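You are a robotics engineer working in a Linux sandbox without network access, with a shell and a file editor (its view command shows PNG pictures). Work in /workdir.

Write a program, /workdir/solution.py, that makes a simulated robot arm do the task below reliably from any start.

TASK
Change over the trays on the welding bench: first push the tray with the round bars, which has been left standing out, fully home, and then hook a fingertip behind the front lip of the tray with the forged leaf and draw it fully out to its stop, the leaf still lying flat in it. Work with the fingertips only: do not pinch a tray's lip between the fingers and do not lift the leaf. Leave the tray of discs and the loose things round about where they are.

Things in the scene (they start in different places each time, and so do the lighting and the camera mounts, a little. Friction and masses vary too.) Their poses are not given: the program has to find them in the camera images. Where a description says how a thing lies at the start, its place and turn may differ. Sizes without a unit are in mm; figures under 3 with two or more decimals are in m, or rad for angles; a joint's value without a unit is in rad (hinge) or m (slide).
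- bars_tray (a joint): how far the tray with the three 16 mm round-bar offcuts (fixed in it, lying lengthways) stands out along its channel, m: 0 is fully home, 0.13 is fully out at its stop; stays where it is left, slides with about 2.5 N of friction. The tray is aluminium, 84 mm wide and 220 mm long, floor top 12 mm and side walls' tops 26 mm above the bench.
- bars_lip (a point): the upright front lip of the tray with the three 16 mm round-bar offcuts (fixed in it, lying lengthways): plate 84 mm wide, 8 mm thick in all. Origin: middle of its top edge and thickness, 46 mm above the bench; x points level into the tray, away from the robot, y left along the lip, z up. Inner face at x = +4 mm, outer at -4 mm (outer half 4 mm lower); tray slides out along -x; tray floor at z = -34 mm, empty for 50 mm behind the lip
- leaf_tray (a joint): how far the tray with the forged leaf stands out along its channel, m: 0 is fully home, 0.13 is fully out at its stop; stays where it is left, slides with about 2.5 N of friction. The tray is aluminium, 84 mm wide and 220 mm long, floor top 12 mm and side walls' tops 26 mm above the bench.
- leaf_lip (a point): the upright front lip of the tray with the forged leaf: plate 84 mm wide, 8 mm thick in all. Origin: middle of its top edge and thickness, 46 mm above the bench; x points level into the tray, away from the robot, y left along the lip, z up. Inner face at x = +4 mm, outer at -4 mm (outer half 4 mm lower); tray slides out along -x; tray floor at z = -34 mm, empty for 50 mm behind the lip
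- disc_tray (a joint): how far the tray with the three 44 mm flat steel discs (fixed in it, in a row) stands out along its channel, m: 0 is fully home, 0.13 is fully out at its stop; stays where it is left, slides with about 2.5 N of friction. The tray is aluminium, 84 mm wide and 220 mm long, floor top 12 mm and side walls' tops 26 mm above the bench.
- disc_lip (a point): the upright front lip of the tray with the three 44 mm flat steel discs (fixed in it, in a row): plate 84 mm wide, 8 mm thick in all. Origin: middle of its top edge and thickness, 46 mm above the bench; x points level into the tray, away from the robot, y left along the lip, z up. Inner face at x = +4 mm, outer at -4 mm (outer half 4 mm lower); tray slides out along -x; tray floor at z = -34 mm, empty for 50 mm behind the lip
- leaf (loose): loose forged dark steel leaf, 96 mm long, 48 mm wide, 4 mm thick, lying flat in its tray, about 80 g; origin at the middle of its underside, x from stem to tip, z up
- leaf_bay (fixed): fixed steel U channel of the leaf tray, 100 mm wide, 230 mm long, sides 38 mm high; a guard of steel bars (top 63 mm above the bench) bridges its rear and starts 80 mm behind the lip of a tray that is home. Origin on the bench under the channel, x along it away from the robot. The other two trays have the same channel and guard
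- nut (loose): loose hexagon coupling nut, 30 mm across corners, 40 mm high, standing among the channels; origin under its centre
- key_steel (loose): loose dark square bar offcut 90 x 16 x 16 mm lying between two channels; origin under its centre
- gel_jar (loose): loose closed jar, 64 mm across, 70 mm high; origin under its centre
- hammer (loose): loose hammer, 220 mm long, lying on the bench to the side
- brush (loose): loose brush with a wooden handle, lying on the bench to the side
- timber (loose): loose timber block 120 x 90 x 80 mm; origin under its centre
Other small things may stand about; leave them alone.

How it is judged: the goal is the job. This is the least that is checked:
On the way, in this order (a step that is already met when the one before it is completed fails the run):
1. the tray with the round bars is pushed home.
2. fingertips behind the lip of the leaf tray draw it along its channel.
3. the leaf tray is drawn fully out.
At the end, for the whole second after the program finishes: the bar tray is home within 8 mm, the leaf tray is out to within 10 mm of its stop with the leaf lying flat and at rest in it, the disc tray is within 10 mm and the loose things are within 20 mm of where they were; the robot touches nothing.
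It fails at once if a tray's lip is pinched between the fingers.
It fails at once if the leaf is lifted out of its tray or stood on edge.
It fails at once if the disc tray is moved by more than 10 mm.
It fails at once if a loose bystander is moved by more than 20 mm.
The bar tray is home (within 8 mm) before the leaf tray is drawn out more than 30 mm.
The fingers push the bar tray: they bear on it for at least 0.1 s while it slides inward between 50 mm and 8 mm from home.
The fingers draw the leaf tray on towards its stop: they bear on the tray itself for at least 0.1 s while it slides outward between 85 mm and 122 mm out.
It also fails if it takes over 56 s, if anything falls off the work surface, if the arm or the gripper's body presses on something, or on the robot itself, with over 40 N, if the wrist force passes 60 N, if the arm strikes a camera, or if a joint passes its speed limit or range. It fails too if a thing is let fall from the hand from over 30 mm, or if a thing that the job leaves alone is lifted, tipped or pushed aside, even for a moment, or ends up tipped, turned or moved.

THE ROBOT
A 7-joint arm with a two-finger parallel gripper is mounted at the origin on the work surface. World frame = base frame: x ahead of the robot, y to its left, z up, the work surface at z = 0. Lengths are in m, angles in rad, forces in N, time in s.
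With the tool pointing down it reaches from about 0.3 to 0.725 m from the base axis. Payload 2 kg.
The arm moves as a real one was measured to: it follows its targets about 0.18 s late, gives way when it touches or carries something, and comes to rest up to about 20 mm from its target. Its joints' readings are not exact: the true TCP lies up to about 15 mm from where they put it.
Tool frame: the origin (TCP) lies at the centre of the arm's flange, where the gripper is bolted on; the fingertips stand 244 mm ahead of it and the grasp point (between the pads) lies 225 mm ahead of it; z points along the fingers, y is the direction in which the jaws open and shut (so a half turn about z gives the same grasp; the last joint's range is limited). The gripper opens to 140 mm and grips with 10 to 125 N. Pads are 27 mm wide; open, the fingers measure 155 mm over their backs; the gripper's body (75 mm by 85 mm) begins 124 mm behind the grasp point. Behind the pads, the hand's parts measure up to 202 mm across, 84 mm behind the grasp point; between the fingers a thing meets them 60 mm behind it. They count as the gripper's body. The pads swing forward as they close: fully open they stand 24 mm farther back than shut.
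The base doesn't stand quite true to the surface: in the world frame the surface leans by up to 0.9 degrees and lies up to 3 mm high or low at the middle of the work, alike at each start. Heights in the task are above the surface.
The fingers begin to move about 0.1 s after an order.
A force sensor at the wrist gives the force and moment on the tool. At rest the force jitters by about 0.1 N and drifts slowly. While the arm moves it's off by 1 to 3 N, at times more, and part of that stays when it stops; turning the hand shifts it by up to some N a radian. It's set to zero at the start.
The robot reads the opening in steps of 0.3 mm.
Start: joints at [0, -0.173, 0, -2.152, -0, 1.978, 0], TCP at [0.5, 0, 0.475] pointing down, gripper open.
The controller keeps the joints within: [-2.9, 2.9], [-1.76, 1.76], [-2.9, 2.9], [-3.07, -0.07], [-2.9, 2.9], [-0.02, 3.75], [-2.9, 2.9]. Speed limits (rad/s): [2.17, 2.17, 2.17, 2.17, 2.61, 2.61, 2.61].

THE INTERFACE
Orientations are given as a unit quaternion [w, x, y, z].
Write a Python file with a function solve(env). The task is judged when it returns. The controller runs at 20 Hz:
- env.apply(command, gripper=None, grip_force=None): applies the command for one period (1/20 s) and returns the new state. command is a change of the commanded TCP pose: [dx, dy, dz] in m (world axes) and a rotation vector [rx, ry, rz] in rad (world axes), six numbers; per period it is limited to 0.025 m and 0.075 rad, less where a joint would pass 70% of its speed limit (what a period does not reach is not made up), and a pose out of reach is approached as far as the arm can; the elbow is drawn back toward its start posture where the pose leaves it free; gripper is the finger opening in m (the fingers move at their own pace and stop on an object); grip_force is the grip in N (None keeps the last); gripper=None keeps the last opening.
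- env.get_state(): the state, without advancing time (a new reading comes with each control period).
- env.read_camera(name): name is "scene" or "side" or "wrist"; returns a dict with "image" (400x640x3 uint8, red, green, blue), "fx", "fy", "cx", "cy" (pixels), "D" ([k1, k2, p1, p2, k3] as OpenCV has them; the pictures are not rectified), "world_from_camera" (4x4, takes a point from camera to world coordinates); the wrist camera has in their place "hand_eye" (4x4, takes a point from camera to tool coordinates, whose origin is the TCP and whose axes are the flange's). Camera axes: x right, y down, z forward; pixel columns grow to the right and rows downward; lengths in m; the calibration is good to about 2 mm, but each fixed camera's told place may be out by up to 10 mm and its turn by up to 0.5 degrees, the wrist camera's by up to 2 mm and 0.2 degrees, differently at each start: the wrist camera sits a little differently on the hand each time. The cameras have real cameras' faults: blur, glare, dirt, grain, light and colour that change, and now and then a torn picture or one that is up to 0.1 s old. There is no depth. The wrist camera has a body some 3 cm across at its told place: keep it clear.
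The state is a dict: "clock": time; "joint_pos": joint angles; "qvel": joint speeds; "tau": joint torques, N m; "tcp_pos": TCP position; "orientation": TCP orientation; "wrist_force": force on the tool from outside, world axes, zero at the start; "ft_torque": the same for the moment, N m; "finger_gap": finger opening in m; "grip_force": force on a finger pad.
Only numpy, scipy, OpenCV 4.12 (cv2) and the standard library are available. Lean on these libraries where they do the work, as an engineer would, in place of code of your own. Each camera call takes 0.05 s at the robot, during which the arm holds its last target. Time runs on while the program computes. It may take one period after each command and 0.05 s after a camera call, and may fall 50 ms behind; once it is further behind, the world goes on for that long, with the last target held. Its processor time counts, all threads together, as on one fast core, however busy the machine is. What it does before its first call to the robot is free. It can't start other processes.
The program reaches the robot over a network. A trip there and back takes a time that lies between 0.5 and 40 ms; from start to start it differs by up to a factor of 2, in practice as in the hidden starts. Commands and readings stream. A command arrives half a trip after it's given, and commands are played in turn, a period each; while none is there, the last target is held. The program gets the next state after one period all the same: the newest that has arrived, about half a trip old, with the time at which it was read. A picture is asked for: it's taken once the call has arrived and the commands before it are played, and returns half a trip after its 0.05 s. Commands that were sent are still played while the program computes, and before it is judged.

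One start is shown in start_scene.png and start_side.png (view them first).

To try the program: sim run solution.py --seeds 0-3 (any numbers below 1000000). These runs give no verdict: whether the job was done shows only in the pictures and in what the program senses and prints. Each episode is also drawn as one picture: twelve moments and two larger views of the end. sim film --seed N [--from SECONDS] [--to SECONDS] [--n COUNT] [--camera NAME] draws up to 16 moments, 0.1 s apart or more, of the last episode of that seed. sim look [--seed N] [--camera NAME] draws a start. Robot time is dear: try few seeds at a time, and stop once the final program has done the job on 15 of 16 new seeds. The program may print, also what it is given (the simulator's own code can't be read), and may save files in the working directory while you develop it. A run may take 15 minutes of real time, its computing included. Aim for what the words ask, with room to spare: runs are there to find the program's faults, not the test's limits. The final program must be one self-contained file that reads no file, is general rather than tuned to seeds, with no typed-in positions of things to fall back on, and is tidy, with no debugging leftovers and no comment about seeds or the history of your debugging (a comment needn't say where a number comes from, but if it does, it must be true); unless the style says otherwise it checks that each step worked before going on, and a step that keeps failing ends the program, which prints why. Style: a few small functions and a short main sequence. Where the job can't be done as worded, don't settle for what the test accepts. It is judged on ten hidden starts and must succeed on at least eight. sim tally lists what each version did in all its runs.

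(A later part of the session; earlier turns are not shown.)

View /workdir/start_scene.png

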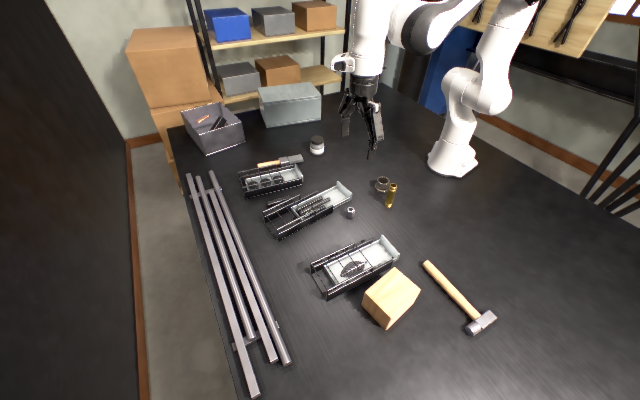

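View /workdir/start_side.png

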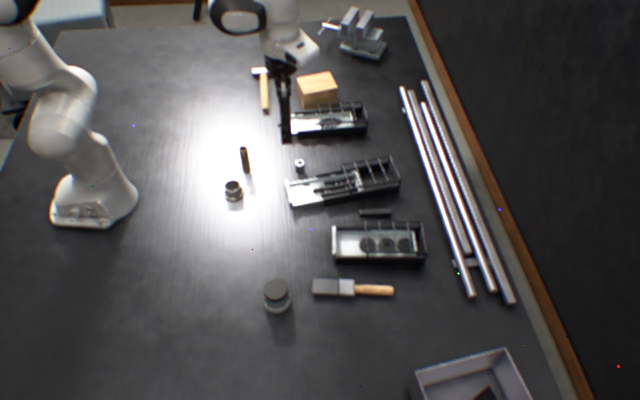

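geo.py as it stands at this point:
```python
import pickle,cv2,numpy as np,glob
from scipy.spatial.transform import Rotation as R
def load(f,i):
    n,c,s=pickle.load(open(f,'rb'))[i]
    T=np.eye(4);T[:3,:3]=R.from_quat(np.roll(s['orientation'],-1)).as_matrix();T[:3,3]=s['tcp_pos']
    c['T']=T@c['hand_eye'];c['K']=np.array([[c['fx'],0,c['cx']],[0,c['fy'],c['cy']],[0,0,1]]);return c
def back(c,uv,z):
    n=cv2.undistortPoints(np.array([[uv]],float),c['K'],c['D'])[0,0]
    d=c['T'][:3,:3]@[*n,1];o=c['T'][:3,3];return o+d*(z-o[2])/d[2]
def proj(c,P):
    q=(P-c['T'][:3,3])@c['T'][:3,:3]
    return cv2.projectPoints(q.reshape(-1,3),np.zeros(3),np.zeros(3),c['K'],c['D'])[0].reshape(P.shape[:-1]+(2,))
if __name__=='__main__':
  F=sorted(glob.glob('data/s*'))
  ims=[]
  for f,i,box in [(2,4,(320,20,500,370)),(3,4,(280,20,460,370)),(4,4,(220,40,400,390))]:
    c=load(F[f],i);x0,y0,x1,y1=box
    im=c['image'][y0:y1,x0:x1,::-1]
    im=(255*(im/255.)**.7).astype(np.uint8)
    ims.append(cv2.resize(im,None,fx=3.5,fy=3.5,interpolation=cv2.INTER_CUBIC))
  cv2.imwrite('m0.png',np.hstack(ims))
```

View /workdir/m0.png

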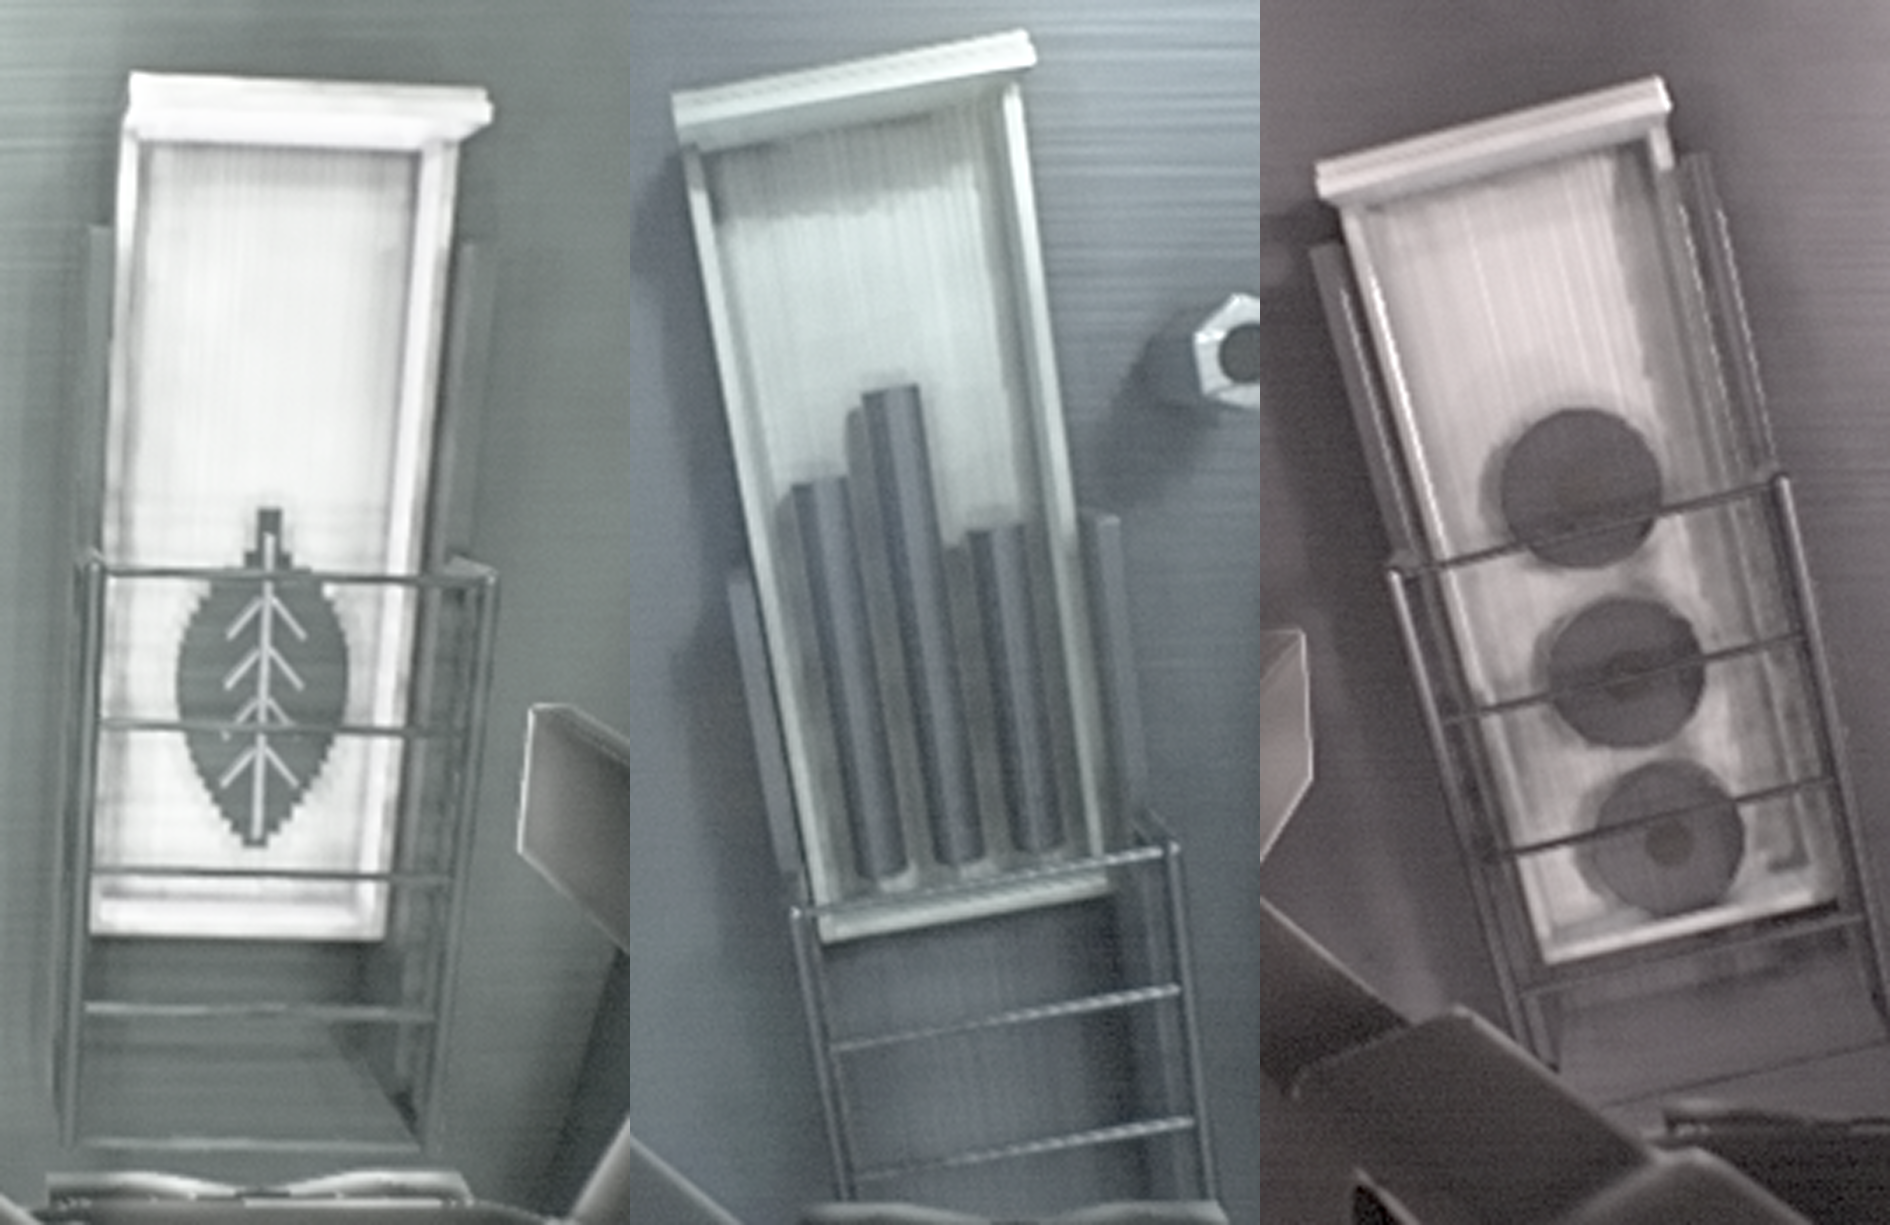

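```bash
cd /workdir; cat > meas.py <<'E'
from geo import *
np.set_printoptions(precision=1,suppress=True)
F=sorted(glob.glob('data/s*'))
def rep(f,box,pts):
    c=load(F[f],4)
    P={k:back(c,((u+.5)/3.5-.5+box[0],(v+.5)/3.5-.5+box[1]),z) for k,(u,v,z) in pts.items()}
    a=(P['fl']+P['fr'])/2;b=(P['rl']+P['rr'])/2;ex=(b-a)[:2];ex/=np.linalg.norm(ex);ey=np.array([-ex[1],ex[0]])
    print(a*1000,np.degrees(np.arctan2(ex[1],ex[0])))
    for k,p in P.items(): print(k,np.array([(p-a)[:2]@ex-.004,(p-a)[:2]@ey])*1000)
rep(2,(320,20),dict(fl=(131,72,.042),fr=(487,88,.042),rl=(92,935,.026),rr=(384,940,.026),g0=(270,576,.061),g1=(270,727,.061),g2=(270,876,.061),g3=(270,1012,.061),gl=(93,565,.061),gr=(488,575,.061),cl=(100,228,.038),cr=(478,245,.038),stem=(269,508,.016),tip=(256,846,.016),ll=(178,680,.016),lr=(348,680,.016),wl=(115,200,.026),wr=(455,200,.026),wri=(428,200,.026)))
rep(3,(280-180,20),dict(fl=(672,95,.042),fr=(1026,29,.042),rl=(823,943,.026),rr=(1112,890,.026),g0=(990,880,.061),g1=(1000,1018,.061),g2=(1020,1152,.061),gl=(798,912,.061),gr=(1174,848,.061),cl=(738,572,.038),cr=(1098,514,.038),b0=(820,480,.022),b1=(890,387,.022),b2=(998,528,.022),e0=(884,878,.02),e1=(960,864,.02),e2=(1040,850,.02)))
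rep(4,(220-360,40),dict(fl=(1316,163,.042),fr=(1659,75,.042),rl=(1545,965,.026),rr=(1838,898,.026),g0=(1590,528,.061),g1=(1620,680,.061),g2=(1660,820,.061),g3=(1690,955,.061),cl=(1325,245,.038),cr=(1698,155,.038),d0=(1582,487,.018),d1=(1626,672,.018),d2=(1666,838,.018)))
E
python3 meas.py
```

```text
[486.4 101.3  42. ] -2.473101944749148
fl [ -4.6 -40.9]
fr [-3.4 40.9]
rl [213.6 -40.2]
rr [213.   40.2]
g0 [107.9  -5.7]
g1 [143.8  -3.2]
g2 [181.   -0.6]
g3 [216.7   1.9]
gl [106.5 -46.5]
gr [106.3  44.7]
cl [ 29.5 -46.4]
cr [30.8 43.6]
stem [96.6  2.4]
tip [190.4   5.2]
ll [143.7 -19.1]
lr [142.4  27. ]
wl [ 21.4 -42.2]
wr [19.  41.2]
wri [19.2 34.6]
[481.7  48.4  42. ] 8.467994797080287
fl [ -3.7 -41. ]
fr [-4.3 41. ]
rl [215.2 -40.1]
rr [212.7  40.1]
g0 [189.    3.8]
g1 [225.6   1.7]
g2 [263.4   2. ]
gl [189.6 -43.3]
gr [188.2  48.7]
cl [108.4 -45. ]
cr [108.6  45. ]
b0 [ 90.6 -21. ]
b1 [70.3  0.3]
b2 [110.3  22.6]
e0 [201.6 -20.6]
e1 [201.    0.7]
e2 [200.5  23. ]
[508.6   1.2  42. ] 12.511107874509667
fl [ -4.  -41.3]
fr [-4.  41.3]
rl [215.1 -41.9]
rr [214.1  41.9]
g0 [92.2  2. ]
g1 [129.2   0.3]
g2 [165.7   1.5]
g3 [202.2   0.7]
cl [ 14.2 -45.2]
cr [15.1 46.5]
d0 [88.  -0.3]
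d1 [139.9  -0.7]
d2 [189.4  -0.9]
```

```bash
cd /workdir; mkdir -p looks; for s in $(seq 100 139); do p=$(sim look --seed $s --camera wrist | sed 's/picture: //'); cp $p looks/w$s.png; done; python3 -c "
import cv2,numpy as np,glob
im=[cv2.resize(cv2.imread(f),(400,250),interpolation=cv2.INTER_AREA) for f in sorted(glob.glob('looks/w*'))]
cv2.imwrite('m0.png',np.vstack([np.hstack(im[i:i+5]) for i in range(0,40,5)]))"
```

View /workdir/m0.png

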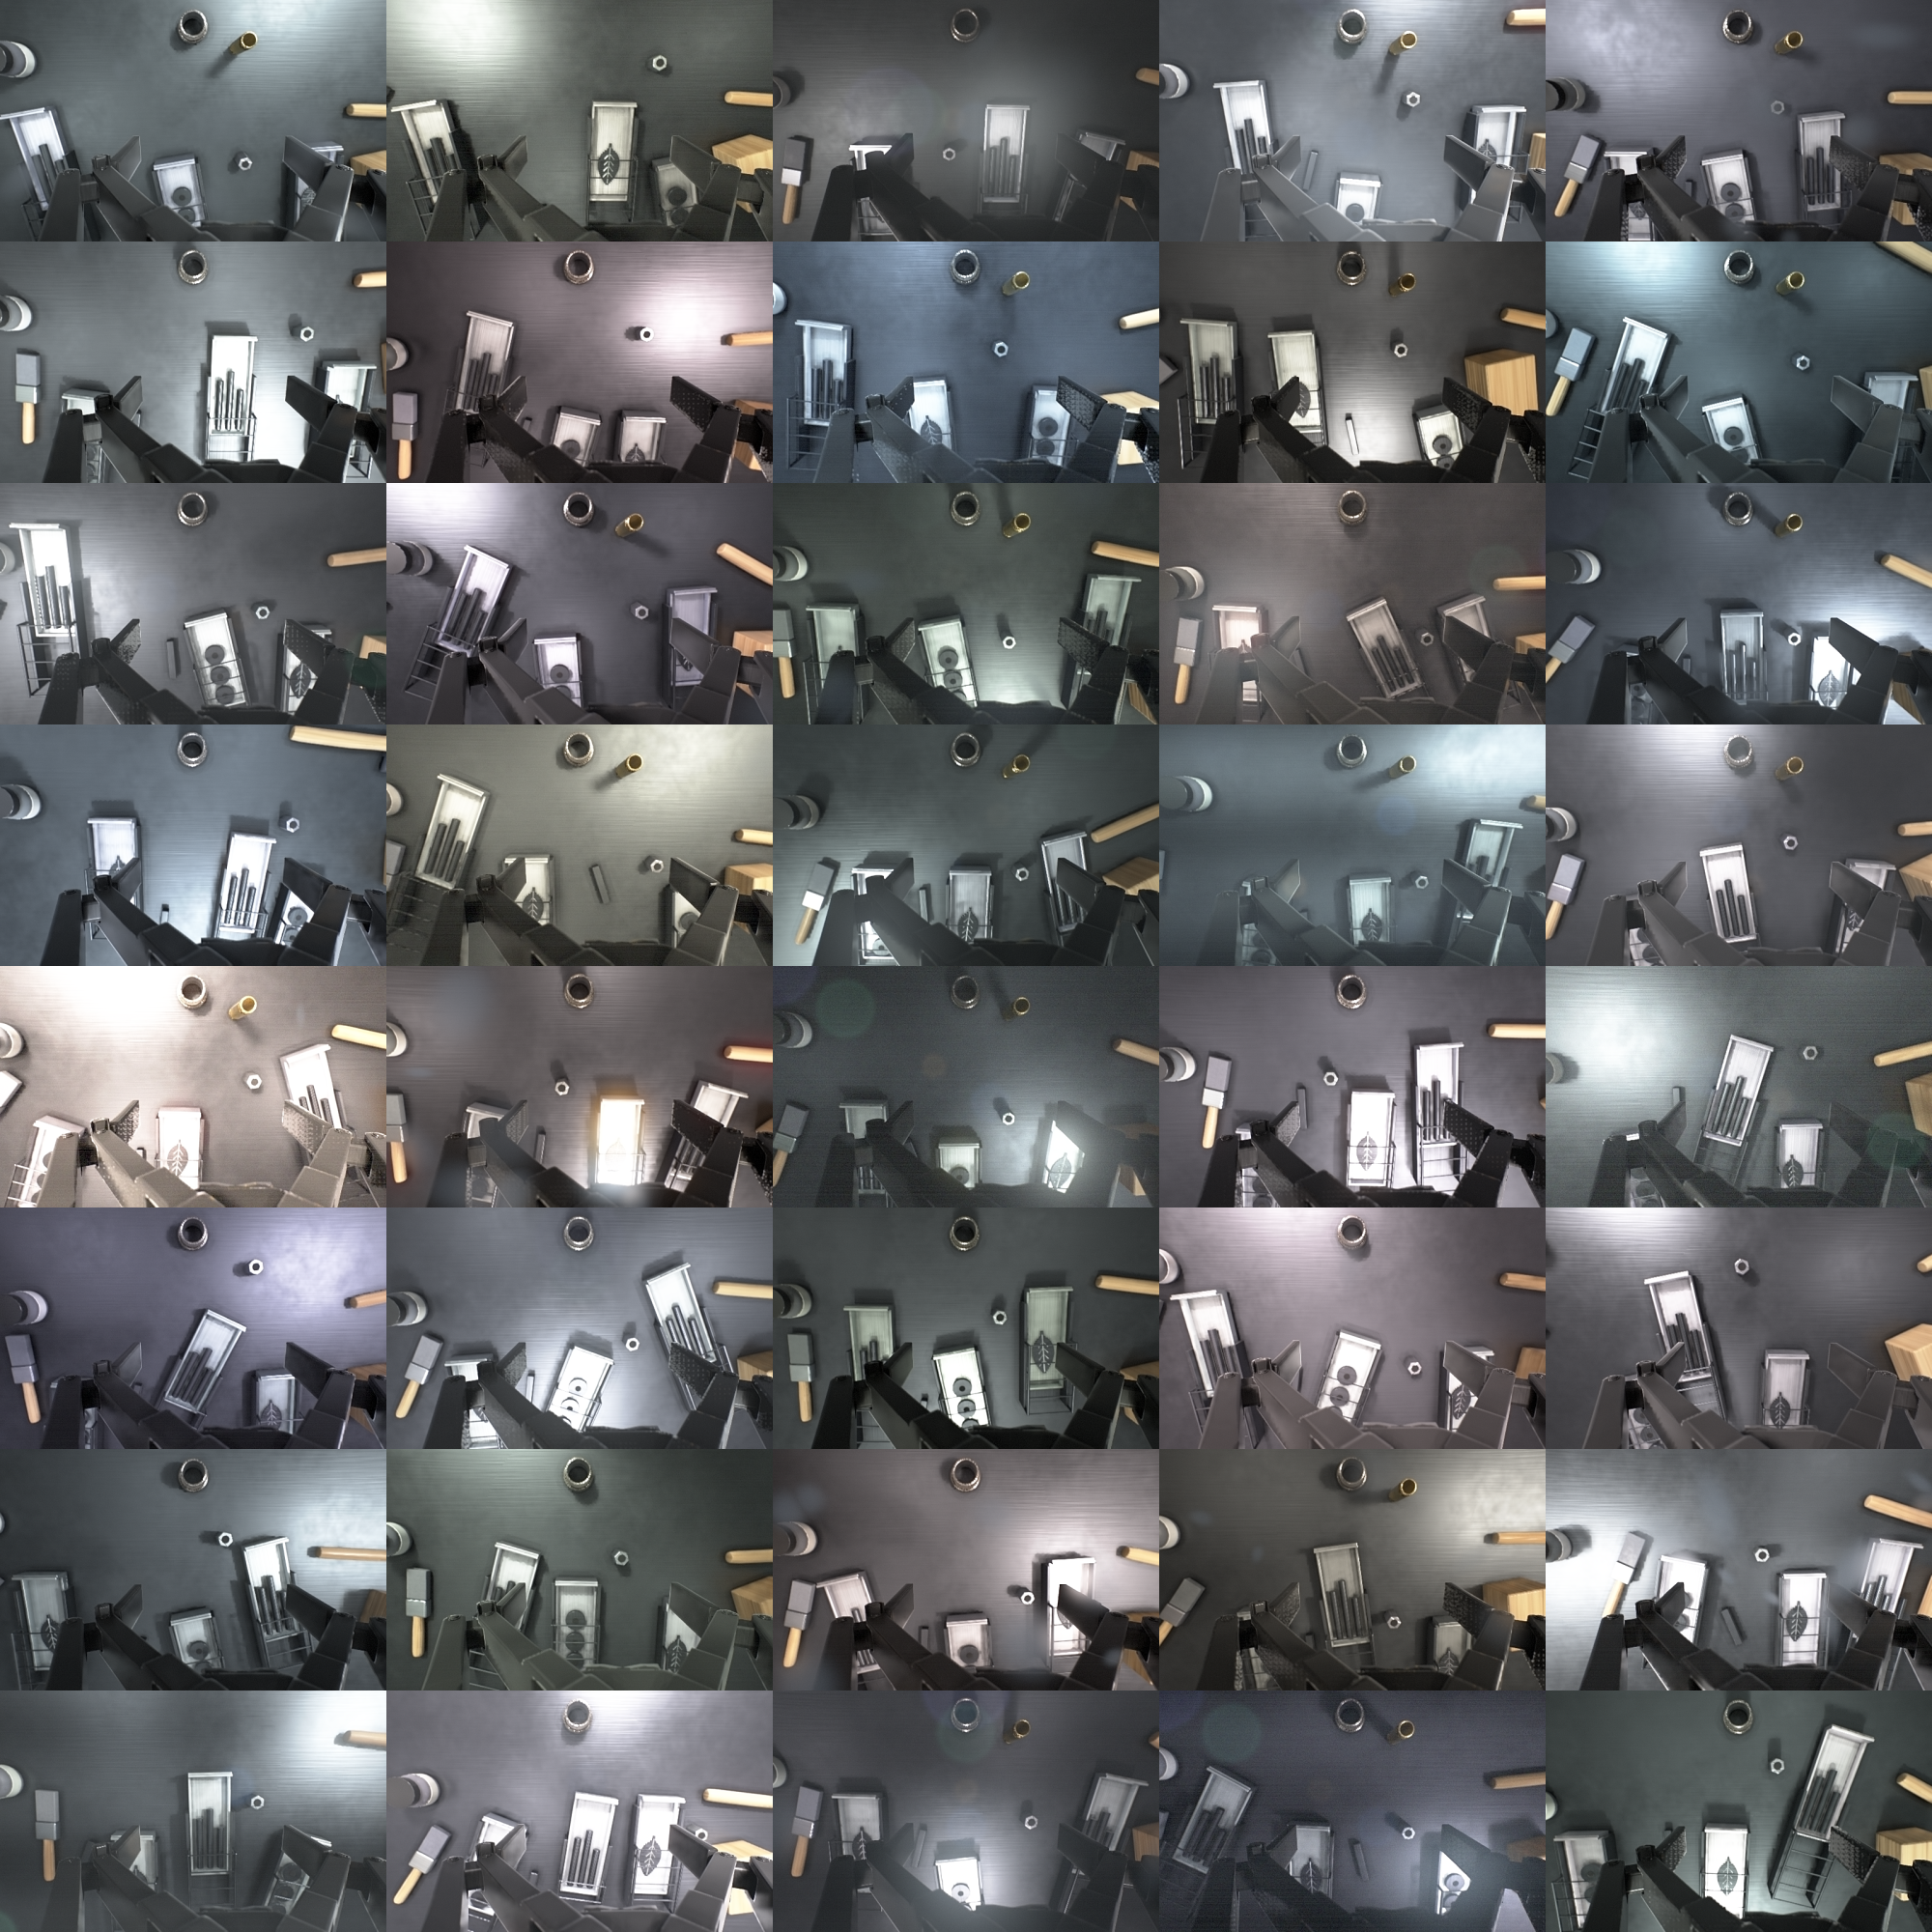

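```bash
cd /workdir; cat > solution.py <<'E'
"""Push the bar tray home, then hook the leaf tray and draw it out to its stop.

The trays are found and told apart with the wrist camera, so that the errors of the
joint readings largely cancel. They are moved with the shut fingertips until the wrist
feels the stop, and each result is checked with the camera.

A tray's pose is [x, y, z, yaw]: the point of the bench under its lip's origin, and the
heading of its channel. Tray coordinates: x into the tray, y left, z above the bench.
"""
from collections import deque
from itertools import permutations

import cv2
import numpy as np
from scipy.ndimage import map_coordinates
from scipy.optimize import minimize
from scipy.spatial.transform import Rotation

# Tray and channel, in tray coordinates (m).
LIP_HALF, LIP_OUTER_TOP = 0.004, 0.042
HALF_WIDTH, WALL_TOP, REAR = 0.042, 0.026, 0.218
STROKE = 0.13
GUARD_Z, GUARD_FIRST, GUARD_PITCH = 0.061, 0.082, 0.0375   # cross-bars, tray home

# Hand and motion.
PERIOD = 0.05
FINGER_LENGTH, PAD_HALF, OPEN, SHUT, GRIP = 0.244, 0.0135, 0.14, 0.0, 20.0
TRAVEL_Z, HOVER_Z, WORK_Z = 0.15, 0.075, 0.027             # fingertip heights
CLEARANCE = 0.017                                          # pad to lip when lowering
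BUMP_FORCE, STOP_FORCE = 7.0, 11.0
TOLERANCE = 0.005                                          # of a tray at its stop
TRIES, LAST_TRY_AT = 3, 43.0

# The part of the wrist picture that the open hand covers, with a margin (pixels).
HAND_OUTLINE = np.array([(52, 400), (84, 272), (140, 270), (144, 246), (186, 246),
                         (218, 214), (244, 214), (244, 276), (226, 298), (252, 328),
                         (290, 328), (336, 356), (462, 354), (486, 326), (508, 310),
                         (460, 272), (460, 214), (490, 214), (562, 260), (640, 268),
                         (640, 400)], np.int32)


class Failure(Exception):
    """A step that cannot be done; the message says why."""


# ---------------------------------------------------------------- seeing

def tray_frame(pose):
    frame = np.eye(4)
    frame[:3, :3] = Rotation.from_rotvec([0, 0, pose[3]]).as_matrix()
    frame[:3, 3] = pose[:3]
    return frame


def to_world(pose, point):
    return (tray_frame(pose) @ [*point, 1])[:3]


def tool_frame(state):
    frame = np.eye(4)
    frame[:3, :3] = Rotation.from_quat(np.roll(state["orientation"], -1)).as_matrix()
    frame[:3, 3] = state["tcp_pos"]
    return frame


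class View:
    """A wrist picture as undistorted log brightness, and its projection matrix."""

    def __init__(self, shots, state):
        shot = shots[0]
        K = np.array([[shot["fx"], 0, shot["cx"]], [0, shot["fy"], shot["cy"]], [0, 0, 1]])
        grey = np.median([cv2.cvtColor(s["image"], cv2.COLOR_RGB2GRAY) for s in shots], axis=0)
        light = np.log(cv2.GaussianBlur(grey.astype(np.float32), (0, 0), 0.7) + 15)
        light[cv2.fillPoly(np.zeros(light.shape, np.uint8), [HAND_OUTLINE], 1) > 0] = np.nan
        maps = cv2.initUndistortRectifyMap(K, np.asarray(shot["D"]), None, K,
                                           light.shape[::-1], cv2.CV_32FC1)
        self.light = cv2.remap(light, *maps, cv2.INTER_LINEAR, borderValue=np.nan)
        self.P = K @ np.linalg.inv(tool_frame(state) @ shot["hand_eye"])[:3]

    def sample(self, pose, points):
        """Log brightness at points in tray coordinates; NaN where they are hidden."""
        M = self.P @ tray_frame(pose)
        u, v, w = (points @ M[:, :3].T + M[:, 3]).T
        return map_coordinates(self.light, [v / w, u / w], order=1, cval=np.nan)

    def plan(self, pose, z, x_range, y_range, cell):
        """The level plane z seen from above: rows along the pose's x, columns along y."""
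        grid = np.array([[0, cell, x_range[0]], [cell, 0, y_range[0]], [0, 0, z], [0, 0, 1]])
        size = [round((hi - lo) / cell) + 1 for lo, hi in (y_range, x_range)]
        return cv2.warpPerspective(self.light, self.P @ tray_frame(pose) @ grid, size,
                                   flags=cv2.INTER_LINEAR | cv2.WARP_INVERSE_MAP,
                                   borderValue=np.nan)


def edge_strength(step):
    """A step in log brightness, saturated so that no single edge outweighs the rest."""
    return np.tanh(step / 0.35)


def find_trays(views):
    """Rough poses of the three best bright tray-sized rectangles within reach."""
    cell, x_range, y_range = 0.003, (0.24, 0.99), (-0.6, 0.6)
    half, length = round(HALF_WIDTH / cell), round((REAR + LIP_HALF) / cell)

    def mean_step(plans, axis, size):
        steps = np.array([edge_strength(np.roll(p, -1, axis) - np.roll(p, 1, axis)) for p in plans])
        seen = np.isfinite(steps)
        total = cv2.blur(np.where(seen, steps, np.float32(0)).sum(0), size)
        return total / (cv2.blur(seen.sum(0, dtype=np.float32), size) + 0.3)

    found = []
    for yaw in np.radians(np.arange(-36, 37, 3)):
        pose = [0, 0, 0, yaw]
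        lips, walls = ([v.plan(pose, z, x_range, y_range, cell) for v in views]
                       for z in (LIP_OUTER_TOP, WALL_TOP))
        sides = np.roll(mean_step(walls, 1, (1, length)), -(length // 2), 0)
        edges = [mean_step(lips, 0, (2 * half - 1, 1)),
                 np.roll(-mean_step(walls, 0, (2 * half - 1, 1)), -length, 0),
                 np.roll(sides, half, 1), np.roll(-sides, -half, 1)]
        edges = [cv2.dilate(e, np.ones((2, 2))) for e in edges]
        score = (np.mean(edges, axis=0) + np.min(edges, axis=0))[:-length] / 2
        peaks = (score == cv2.dilate(score, np.ones((15, 15)))) & (score > 0.1)
        for row, col in np.argwhere(peaks):
            lip = to_world(pose, [x_range[0] + row * cell + LIP_HALF, y_range[0] + col * cell, 0])
            if 0.3 < np.hypot(*lip[:2]) < 0.75:
                found.append((score[row, col], np.array([*lip, yaw])))
    trays = []
    for _, pose in sorted(found, key=lambda f: -f[0]):
        middle = [*to_world(pose, [REAR / 2, 0, 0]), 1]
        if all(abs(np.linalg.solve(tray_frame(t), middle)[1]) > 2 * HALF_WIDTH for t in trays):
            trays.append(pose)
    return trays[:3]


def tray_outline():
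    """Points on the front, rear and side edges (4 x 30), and their inward normals."""
    w = HALF_WIDTH
    edges = [((-LIP_HALF, -w + 0.003, LIP_OUTER_TOP), (-LIP_HALF, w - 0.003, LIP_OUTER_TOP), (1, 0, 0)),
             ((REAR, -w + 0.003, WALL_TOP), (REAR, w - 0.003, WALL_TOP), (-1, 0, 0)),
             ((0.012, -w, WALL_TOP), (REAR - 0.003, -w, WALL_TOP), (0, 1, 0)),
             ((0.012, w, WALL_TOP), (REAR - 0.003, w, WALL_TOP), (0, -1, 0))]
    return (np.vstack([np.linspace(a, b, 30) for a, b, _ in edges]),
            np.repeat([n for _, _, n in edges], 30, axis=0))


def fit_tray(view, guess):
    """Fit the tray's outline to one view. Returns the pose and its four edges' strengths."""
    points, normals = tray_outline()
    unit = np.array([0.004, 0.004, 0.008, 0.025])

    def strengths(pose, reach):
        pairs = np.vstack([points + reach * normals, points - reach * normals])
        inside, outside = view.sample(pose, pairs).reshape(2, 4, -1)
        return np.nan_to_num(edge_strength(inside - outside)).mean(axis=1)

    def cost(change, reach):
        return 0.003 * change @ change - strengths(guess + change * unit, reach).mean()

    shifts = [np.array([i, j, 0, 0.0]) for i in range(-3, 4) for j in range(-3, 4)]
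    change = min(shifts, key=lambda c: cost(c, 0.004))
    for reach, spread in ((0.004, 1.0), (0.002, 0.4), (0.001, 0.2)):
        simplex = change + spread * np.vstack([np.zeros(4), np.eye(4)])
        change = minimize(cost, change, args=(reach,), method="Nelder-Mead",
                          options={"initial_simplex": simplex, "xatol": 0.05, "fatol": 0.002}).x
    pose = guess + change * unit
    return pose, strengths(pose, 0.002)


def load_shapes():
    """Outlines of the three loads, 1 mm a pixel: rows x = 66..206, columns y = -28..28."""
    x, y = np.mgrid[66:207, -28:29]
    bars = sum((x > start) & (x < 205) & (abs(y - mid) < 8)
               for start, mid in ((92, -22), (72, 0), (112, 22)))
    discs = sum(np.hypot(x - mid, y) < 22 for mid in (90, 142, 193))
    blade = 24 * np.sin(np.pi * np.clip((x - 106) / 88, 0, 1)) ** 0.8
    leaf = (abs(y) < blade) | ((abs(y) < 3) & (x > 98) & (x < 110))
    return {name: cv2.GaussianBlur(shape.astype(np.float32), (0, 0), 1.5)
            for name, shape in (("bars", bars), ("leaf", leaf), ("discs", discs))}


def load_scores(view, pose):
    """How well each load's dark shape correlates with the tray's floor; None if hidden."""
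    floor = view.plan(pose, 0.018, (0.052, 0.220), (-0.036, 0.036), 0.001)
    if np.isnan(floor).mean() > 0.1:
        return None
    floor = np.nan_to_num(floor, nan=np.nanmedian(floor))
    scores = {}
    for name, shape in load_shapes().items():
        match = cv2.matchTemplate(-floor, shape, cv2.TM_CCOEFF_NORMED)
        scores[name] = (match if name == "leaf" else match[11:-11, 5:-5]).max()
    return scores


def stands_out(view, pose):
    """How far the tray is out, from where the guard's four cross-bars lie behind its lip."""
    cell, start = 0.001, 0.02
    plan = view.plan(pose, GUARD_Z, (start, 0.35), (-0.036, 0.036), cell)
    ahead, behind = plan - np.roll(plan, 4, 0), plan - np.roll(plan, -4, 0)
    ridge = np.where(ahead * behind <= 0, 0, np.minimum(abs(ahead), abs(behind)))
    profile = np.tanh(np.nan_to_num(ridge) / 0.1).mean(axis=1)
    outs = np.arange(-0.01, STROKE + 0.011, cell)
    bars = outs[:, None] + GUARD_FIRST + GUARD_PITCH * np.arange(-1, 4)
    score = np.interp(bars, start + cell * np.arange(len(profile)), profile) @ [-1, 1, 1, 1, 1]
    return outs[score.argmax()]
E
cat > t1.py <<'E'
import sys,glob,pickle,time,cv2,numpy as np
from solution import *
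np.set_printoptions(precision=3,suppress=True)
def draw(im,v,p,col):
    pts,_=tray_outline();M=v.P@tray_frame(p);q=pts@M[:,:3].T+M[:,3]
    for u in q[:,:2]/q[:,2:]: cv2.circle(im,(int(round(u[0])),int(round(u[1]))),1,col,-1)
def img(v): return cv2.cvtColor(np.nan_to_num(np.exp(v.light)-15).clip(0,255).astype(np.uint8),cv2.COLOR_GRAY2BGR)
if __name__=='__main__':
  rows=[]
  for f in sorted(glob.glob('data/s*')):
    o=pickle.load(open(f,'rb'));V=[View([c],s) for n,c,s in o]
    t=time.process_time();T=find_trays(V[:4]);print(f,time.process_time()-t)
    ims=[img(v) for v in V]
    for p in T:
        print(' tray',p)
        for v,im in zip(V,ims):
            t=time.process_time();q,s=fit_tray(v,p);t=time.process_time()-t;L=load_scores(v,q)
            if L: print('    ',q,s,np.array(list(L.values())),round(stands_out(v,q),3),round(t,2))
            draw(im,v,q,(0,0,255))
    rows.append(np.hstack(ims[1:4]))
  cv2.imwrite('m0.png',np.vstack(rows[:4]))
E
python3 t1.py
```

View /workdir/m0.png

```text
data/s1_916167.pkl 0.35988751500000005
 tray [ 0.511 -0.026  0.     0.314]
     [ 0.51  -0.026 -0.004  0.328] [0.907 0.986 0.994 0.952] [0.564 0.421 0.121] -0.003 0.02
     [ 0.51  -0.028 -0.004  0.324] [0.96  0.987 0.988 0.979] [0.746 0.46  0.091] 0.134 0.01
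     [ 0.511 -0.025 -0.003  0.329] [0.968 0.993 0.989 0.954] [0.665 0.449 0.139] 0.06 0.01
 tray [0.58  0.17  0.    0.314]
     [ 0.578  0.169 -0.002  0.306] [0.985 0.884 0.981 0.976] [-0.032  0.35   0.784] 0.012 0.01
 tray [ 0.615 -0.206  0.    -0.052]
     [ 0.604 -0.205 -0.    -0.053] [0.953 0.98  0.957 0.608] [0.204 0.774 0.135] 0.021 0.01
     [ 0.618 -0.2   -0.003 -0.064] [0.593 0.679 0.374 0.068] [ 0.378  0.508 -0.123] 0.02 0.01
data/s2_488950.pkl 0.3350974360000001
 tray [ 0.585 -0.065  0.    -0.105]
     [ 0.584 -0.068 -0.007 -0.076] [0.959 0.929 0.817 0.639] [0.301 0.786 0.105] 0.012 0.01
     [ 0.586 -0.068 -0.001 -0.081] [0.958 0.916 0.417 0.766] [0.189 0.781 0.109] 0.011 0.02
 tray [ 0.428  0.255  0.    -0.314]
     [ 0.423  0.256 -0.01  -0.312] [0.538 0.794 0.911 0.825] [0.798 0.383 0.087] 0.064 0.01
     [ 0.426  0.257 -0.01  -0.303] [0.786 0.984 0.88  0.82 ] [0.413 0.411 0.242] 0.103 0.01
     [ 0.421  0.256 -0.003 -0.305] [0.    0.473 0.654 0.798] [0.644 0.35  0.049] 0.138 0.01
 tray [ 0.588 -0.202  0.    -0.052]
     [ 0.58  -0.2   -0.002 -0.061] [0.968 0.868 0.889 0.587] [0.107 0.38  0.85 ] 0.008 0.01
     [ 0.585 -0.196  0.007 -0.08 ] [0.577 0.796 0.407 0.678] [0.151 0.333 0.706] 0.008 0.01
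data/s3_488786.pkl 0.3581159220000001
 tray [ 0.507  0.303  0.    -0.209]
     [ 0.506  0.307 -0.008 -0.202] [0.969 0.955 0.855 0.985] [0.876 0.451 0.066] 0.11 0.01
 tray [ 0.49   0.1    0.    -0.052]
     [ 0.488  0.101 -0.008 -0.048] [0.948 0.955 0.717 0.875] [0.247 0.915 0.155] 0.028 0.01
     [ 0.485  0.1   -0.011 -0.056] [0.954 0.465 0.684 0.976] [ 0.365  0.73  -0.001] 0.028 0.02
     [ 0.488  0.099 -0.009 -0.052] [0.978 0.976 0.723 0.941] [0.243 0.898 0.158] 0.028 0.01
     [ 0.492  0.1   -0.004 -0.055] [0.981 0.827 0.75  0.987] [0.227 0.904 0.197] 0.028 0.01
     [ 0.489  0.102 -0.007 -0.043] [0.981 0.995 0.863 0.932] [0.225 0.874 0.154] 0.028 0.01
 tray [ 0.59  -0.143  0.    -0.262]
     [ 0.587 -0.145 -0.002 -0.249] [0.963 0.981 0.903 0.938] [0.071 0.494 0.892] 0.005 0.01
data/s4_958749.pkl 0.33534324999999976
 tray [ 0.556 -0.303  0.     0.   ]
 tray [0.483 0.046 0.    0.157]
     [ 0.483  0.048 -0.006  0.152] [0.902 0.836 0.958 0.864] [0.636 0.503 0.148] 0.004 0.01
     [ 0.48   0.047 -0.009  0.139] [0.904 0.464 0.778 0.904] [0.772 0.482 0.149] 0.042 0.02
     [ 0.484  0.046 -0.007  0.148] [0.896 0.99  0.899 0.855] [0.581 0.475 0.174] 0.111 0.01
     [ 0.487  0.046 -0.005  0.142] [0.932 0.692 0.758 0.778] [0.74  0.504 0.13 ] 0.122 0.01
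     [ 0.484  0.049 -0.006  0.154] [0.879 0.99  0.956 0.826] [0.598 0.507 0.152] 0.111 0.01
 tray [0.575 0.231 0.    0.052]
     [ 0.574  0.231 -0.007  0.065] [0.966 0.75  0.72  0.632] [0.237 0.506 0.712] 0.006 0.01
data/s5_495051.pkl 0.3411099289999999
 tray [ 0.376 -0.235  0.     0.105]
     [ 0.375 -0.235  0.001  0.108] [0.971 0.059 0.968 0.543] [0.259 0.468 0.231] -0.008 0.01
     [ 0.371 -0.238  0.001  0.118] [0.    0.994 0.86  0.75 ] [0.435 0.398 0.216] 0.048 0.01
     [ 0.373 -0.235  0.006  0.1  ] [0.    0.935 0.79  0.335] [0.233 0.455 0.254] 0.121 0.01
 tray [ 0.511 -0.002  0.     0.209]
     [ 0.511  0.    -0.006  0.213] [0.98  0.976 0.951 0.396] [0.104 0.473 0.847] 0.011 0.01
     [ 0.511 -0.001 -0.006  0.21 ] [0.982 0.966 0.968 0.616] [0.138 0.415 0.881] 0.012 0.01
     [ 0.512  0.002 -0.005  0.212] [0.988 0.991 0.963 0.479] [0.086 0.406 0.879] 0.011 0.01
 tray [ 0.552  0.259  0.    -0.052]
     [ 0.552  0.266 -0.007 -0.077] [0.925 0.976 0.834 0.806] [0.36  0.826 0.036] 0.063 0.01
data/s6_187482.pkl 0.3396279670000002
 tray [0.538 0.261 0.    0.   ]
     [ 0.537  0.264 -0.004 -0.023] [0.984 0.969 0.78  0.932] [0.205 0.891 0.165] 0.022 0.01
 tray [ 0.462 -0.216  0.    -0.157]
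     [ 0.456 -0.217  0.001 -0.134] [0.754 0.973 0.757 0.806] [0.887 0.397 0.04 ] 0.112 0.01
     [ 0.46  -0.217  0.004 -0.142] [0.843 0.903 0.859 0.64 ] [0.792 0.446 0.108] 0.113 0.01
     [ 0.462 -0.213  0.003 -0.137] [0.47  0.774 0.    0.698] [0.646 0.498 0.13 ] 0.113 0.01
 tray [ 0.62  -0.007  0.     0.052]
     [ 0.621 -0.01  -0.001  0.062] [0.814 0.688 0.781 0.73 ] [0.119 0.507 0.869] -0.0 0.01
```

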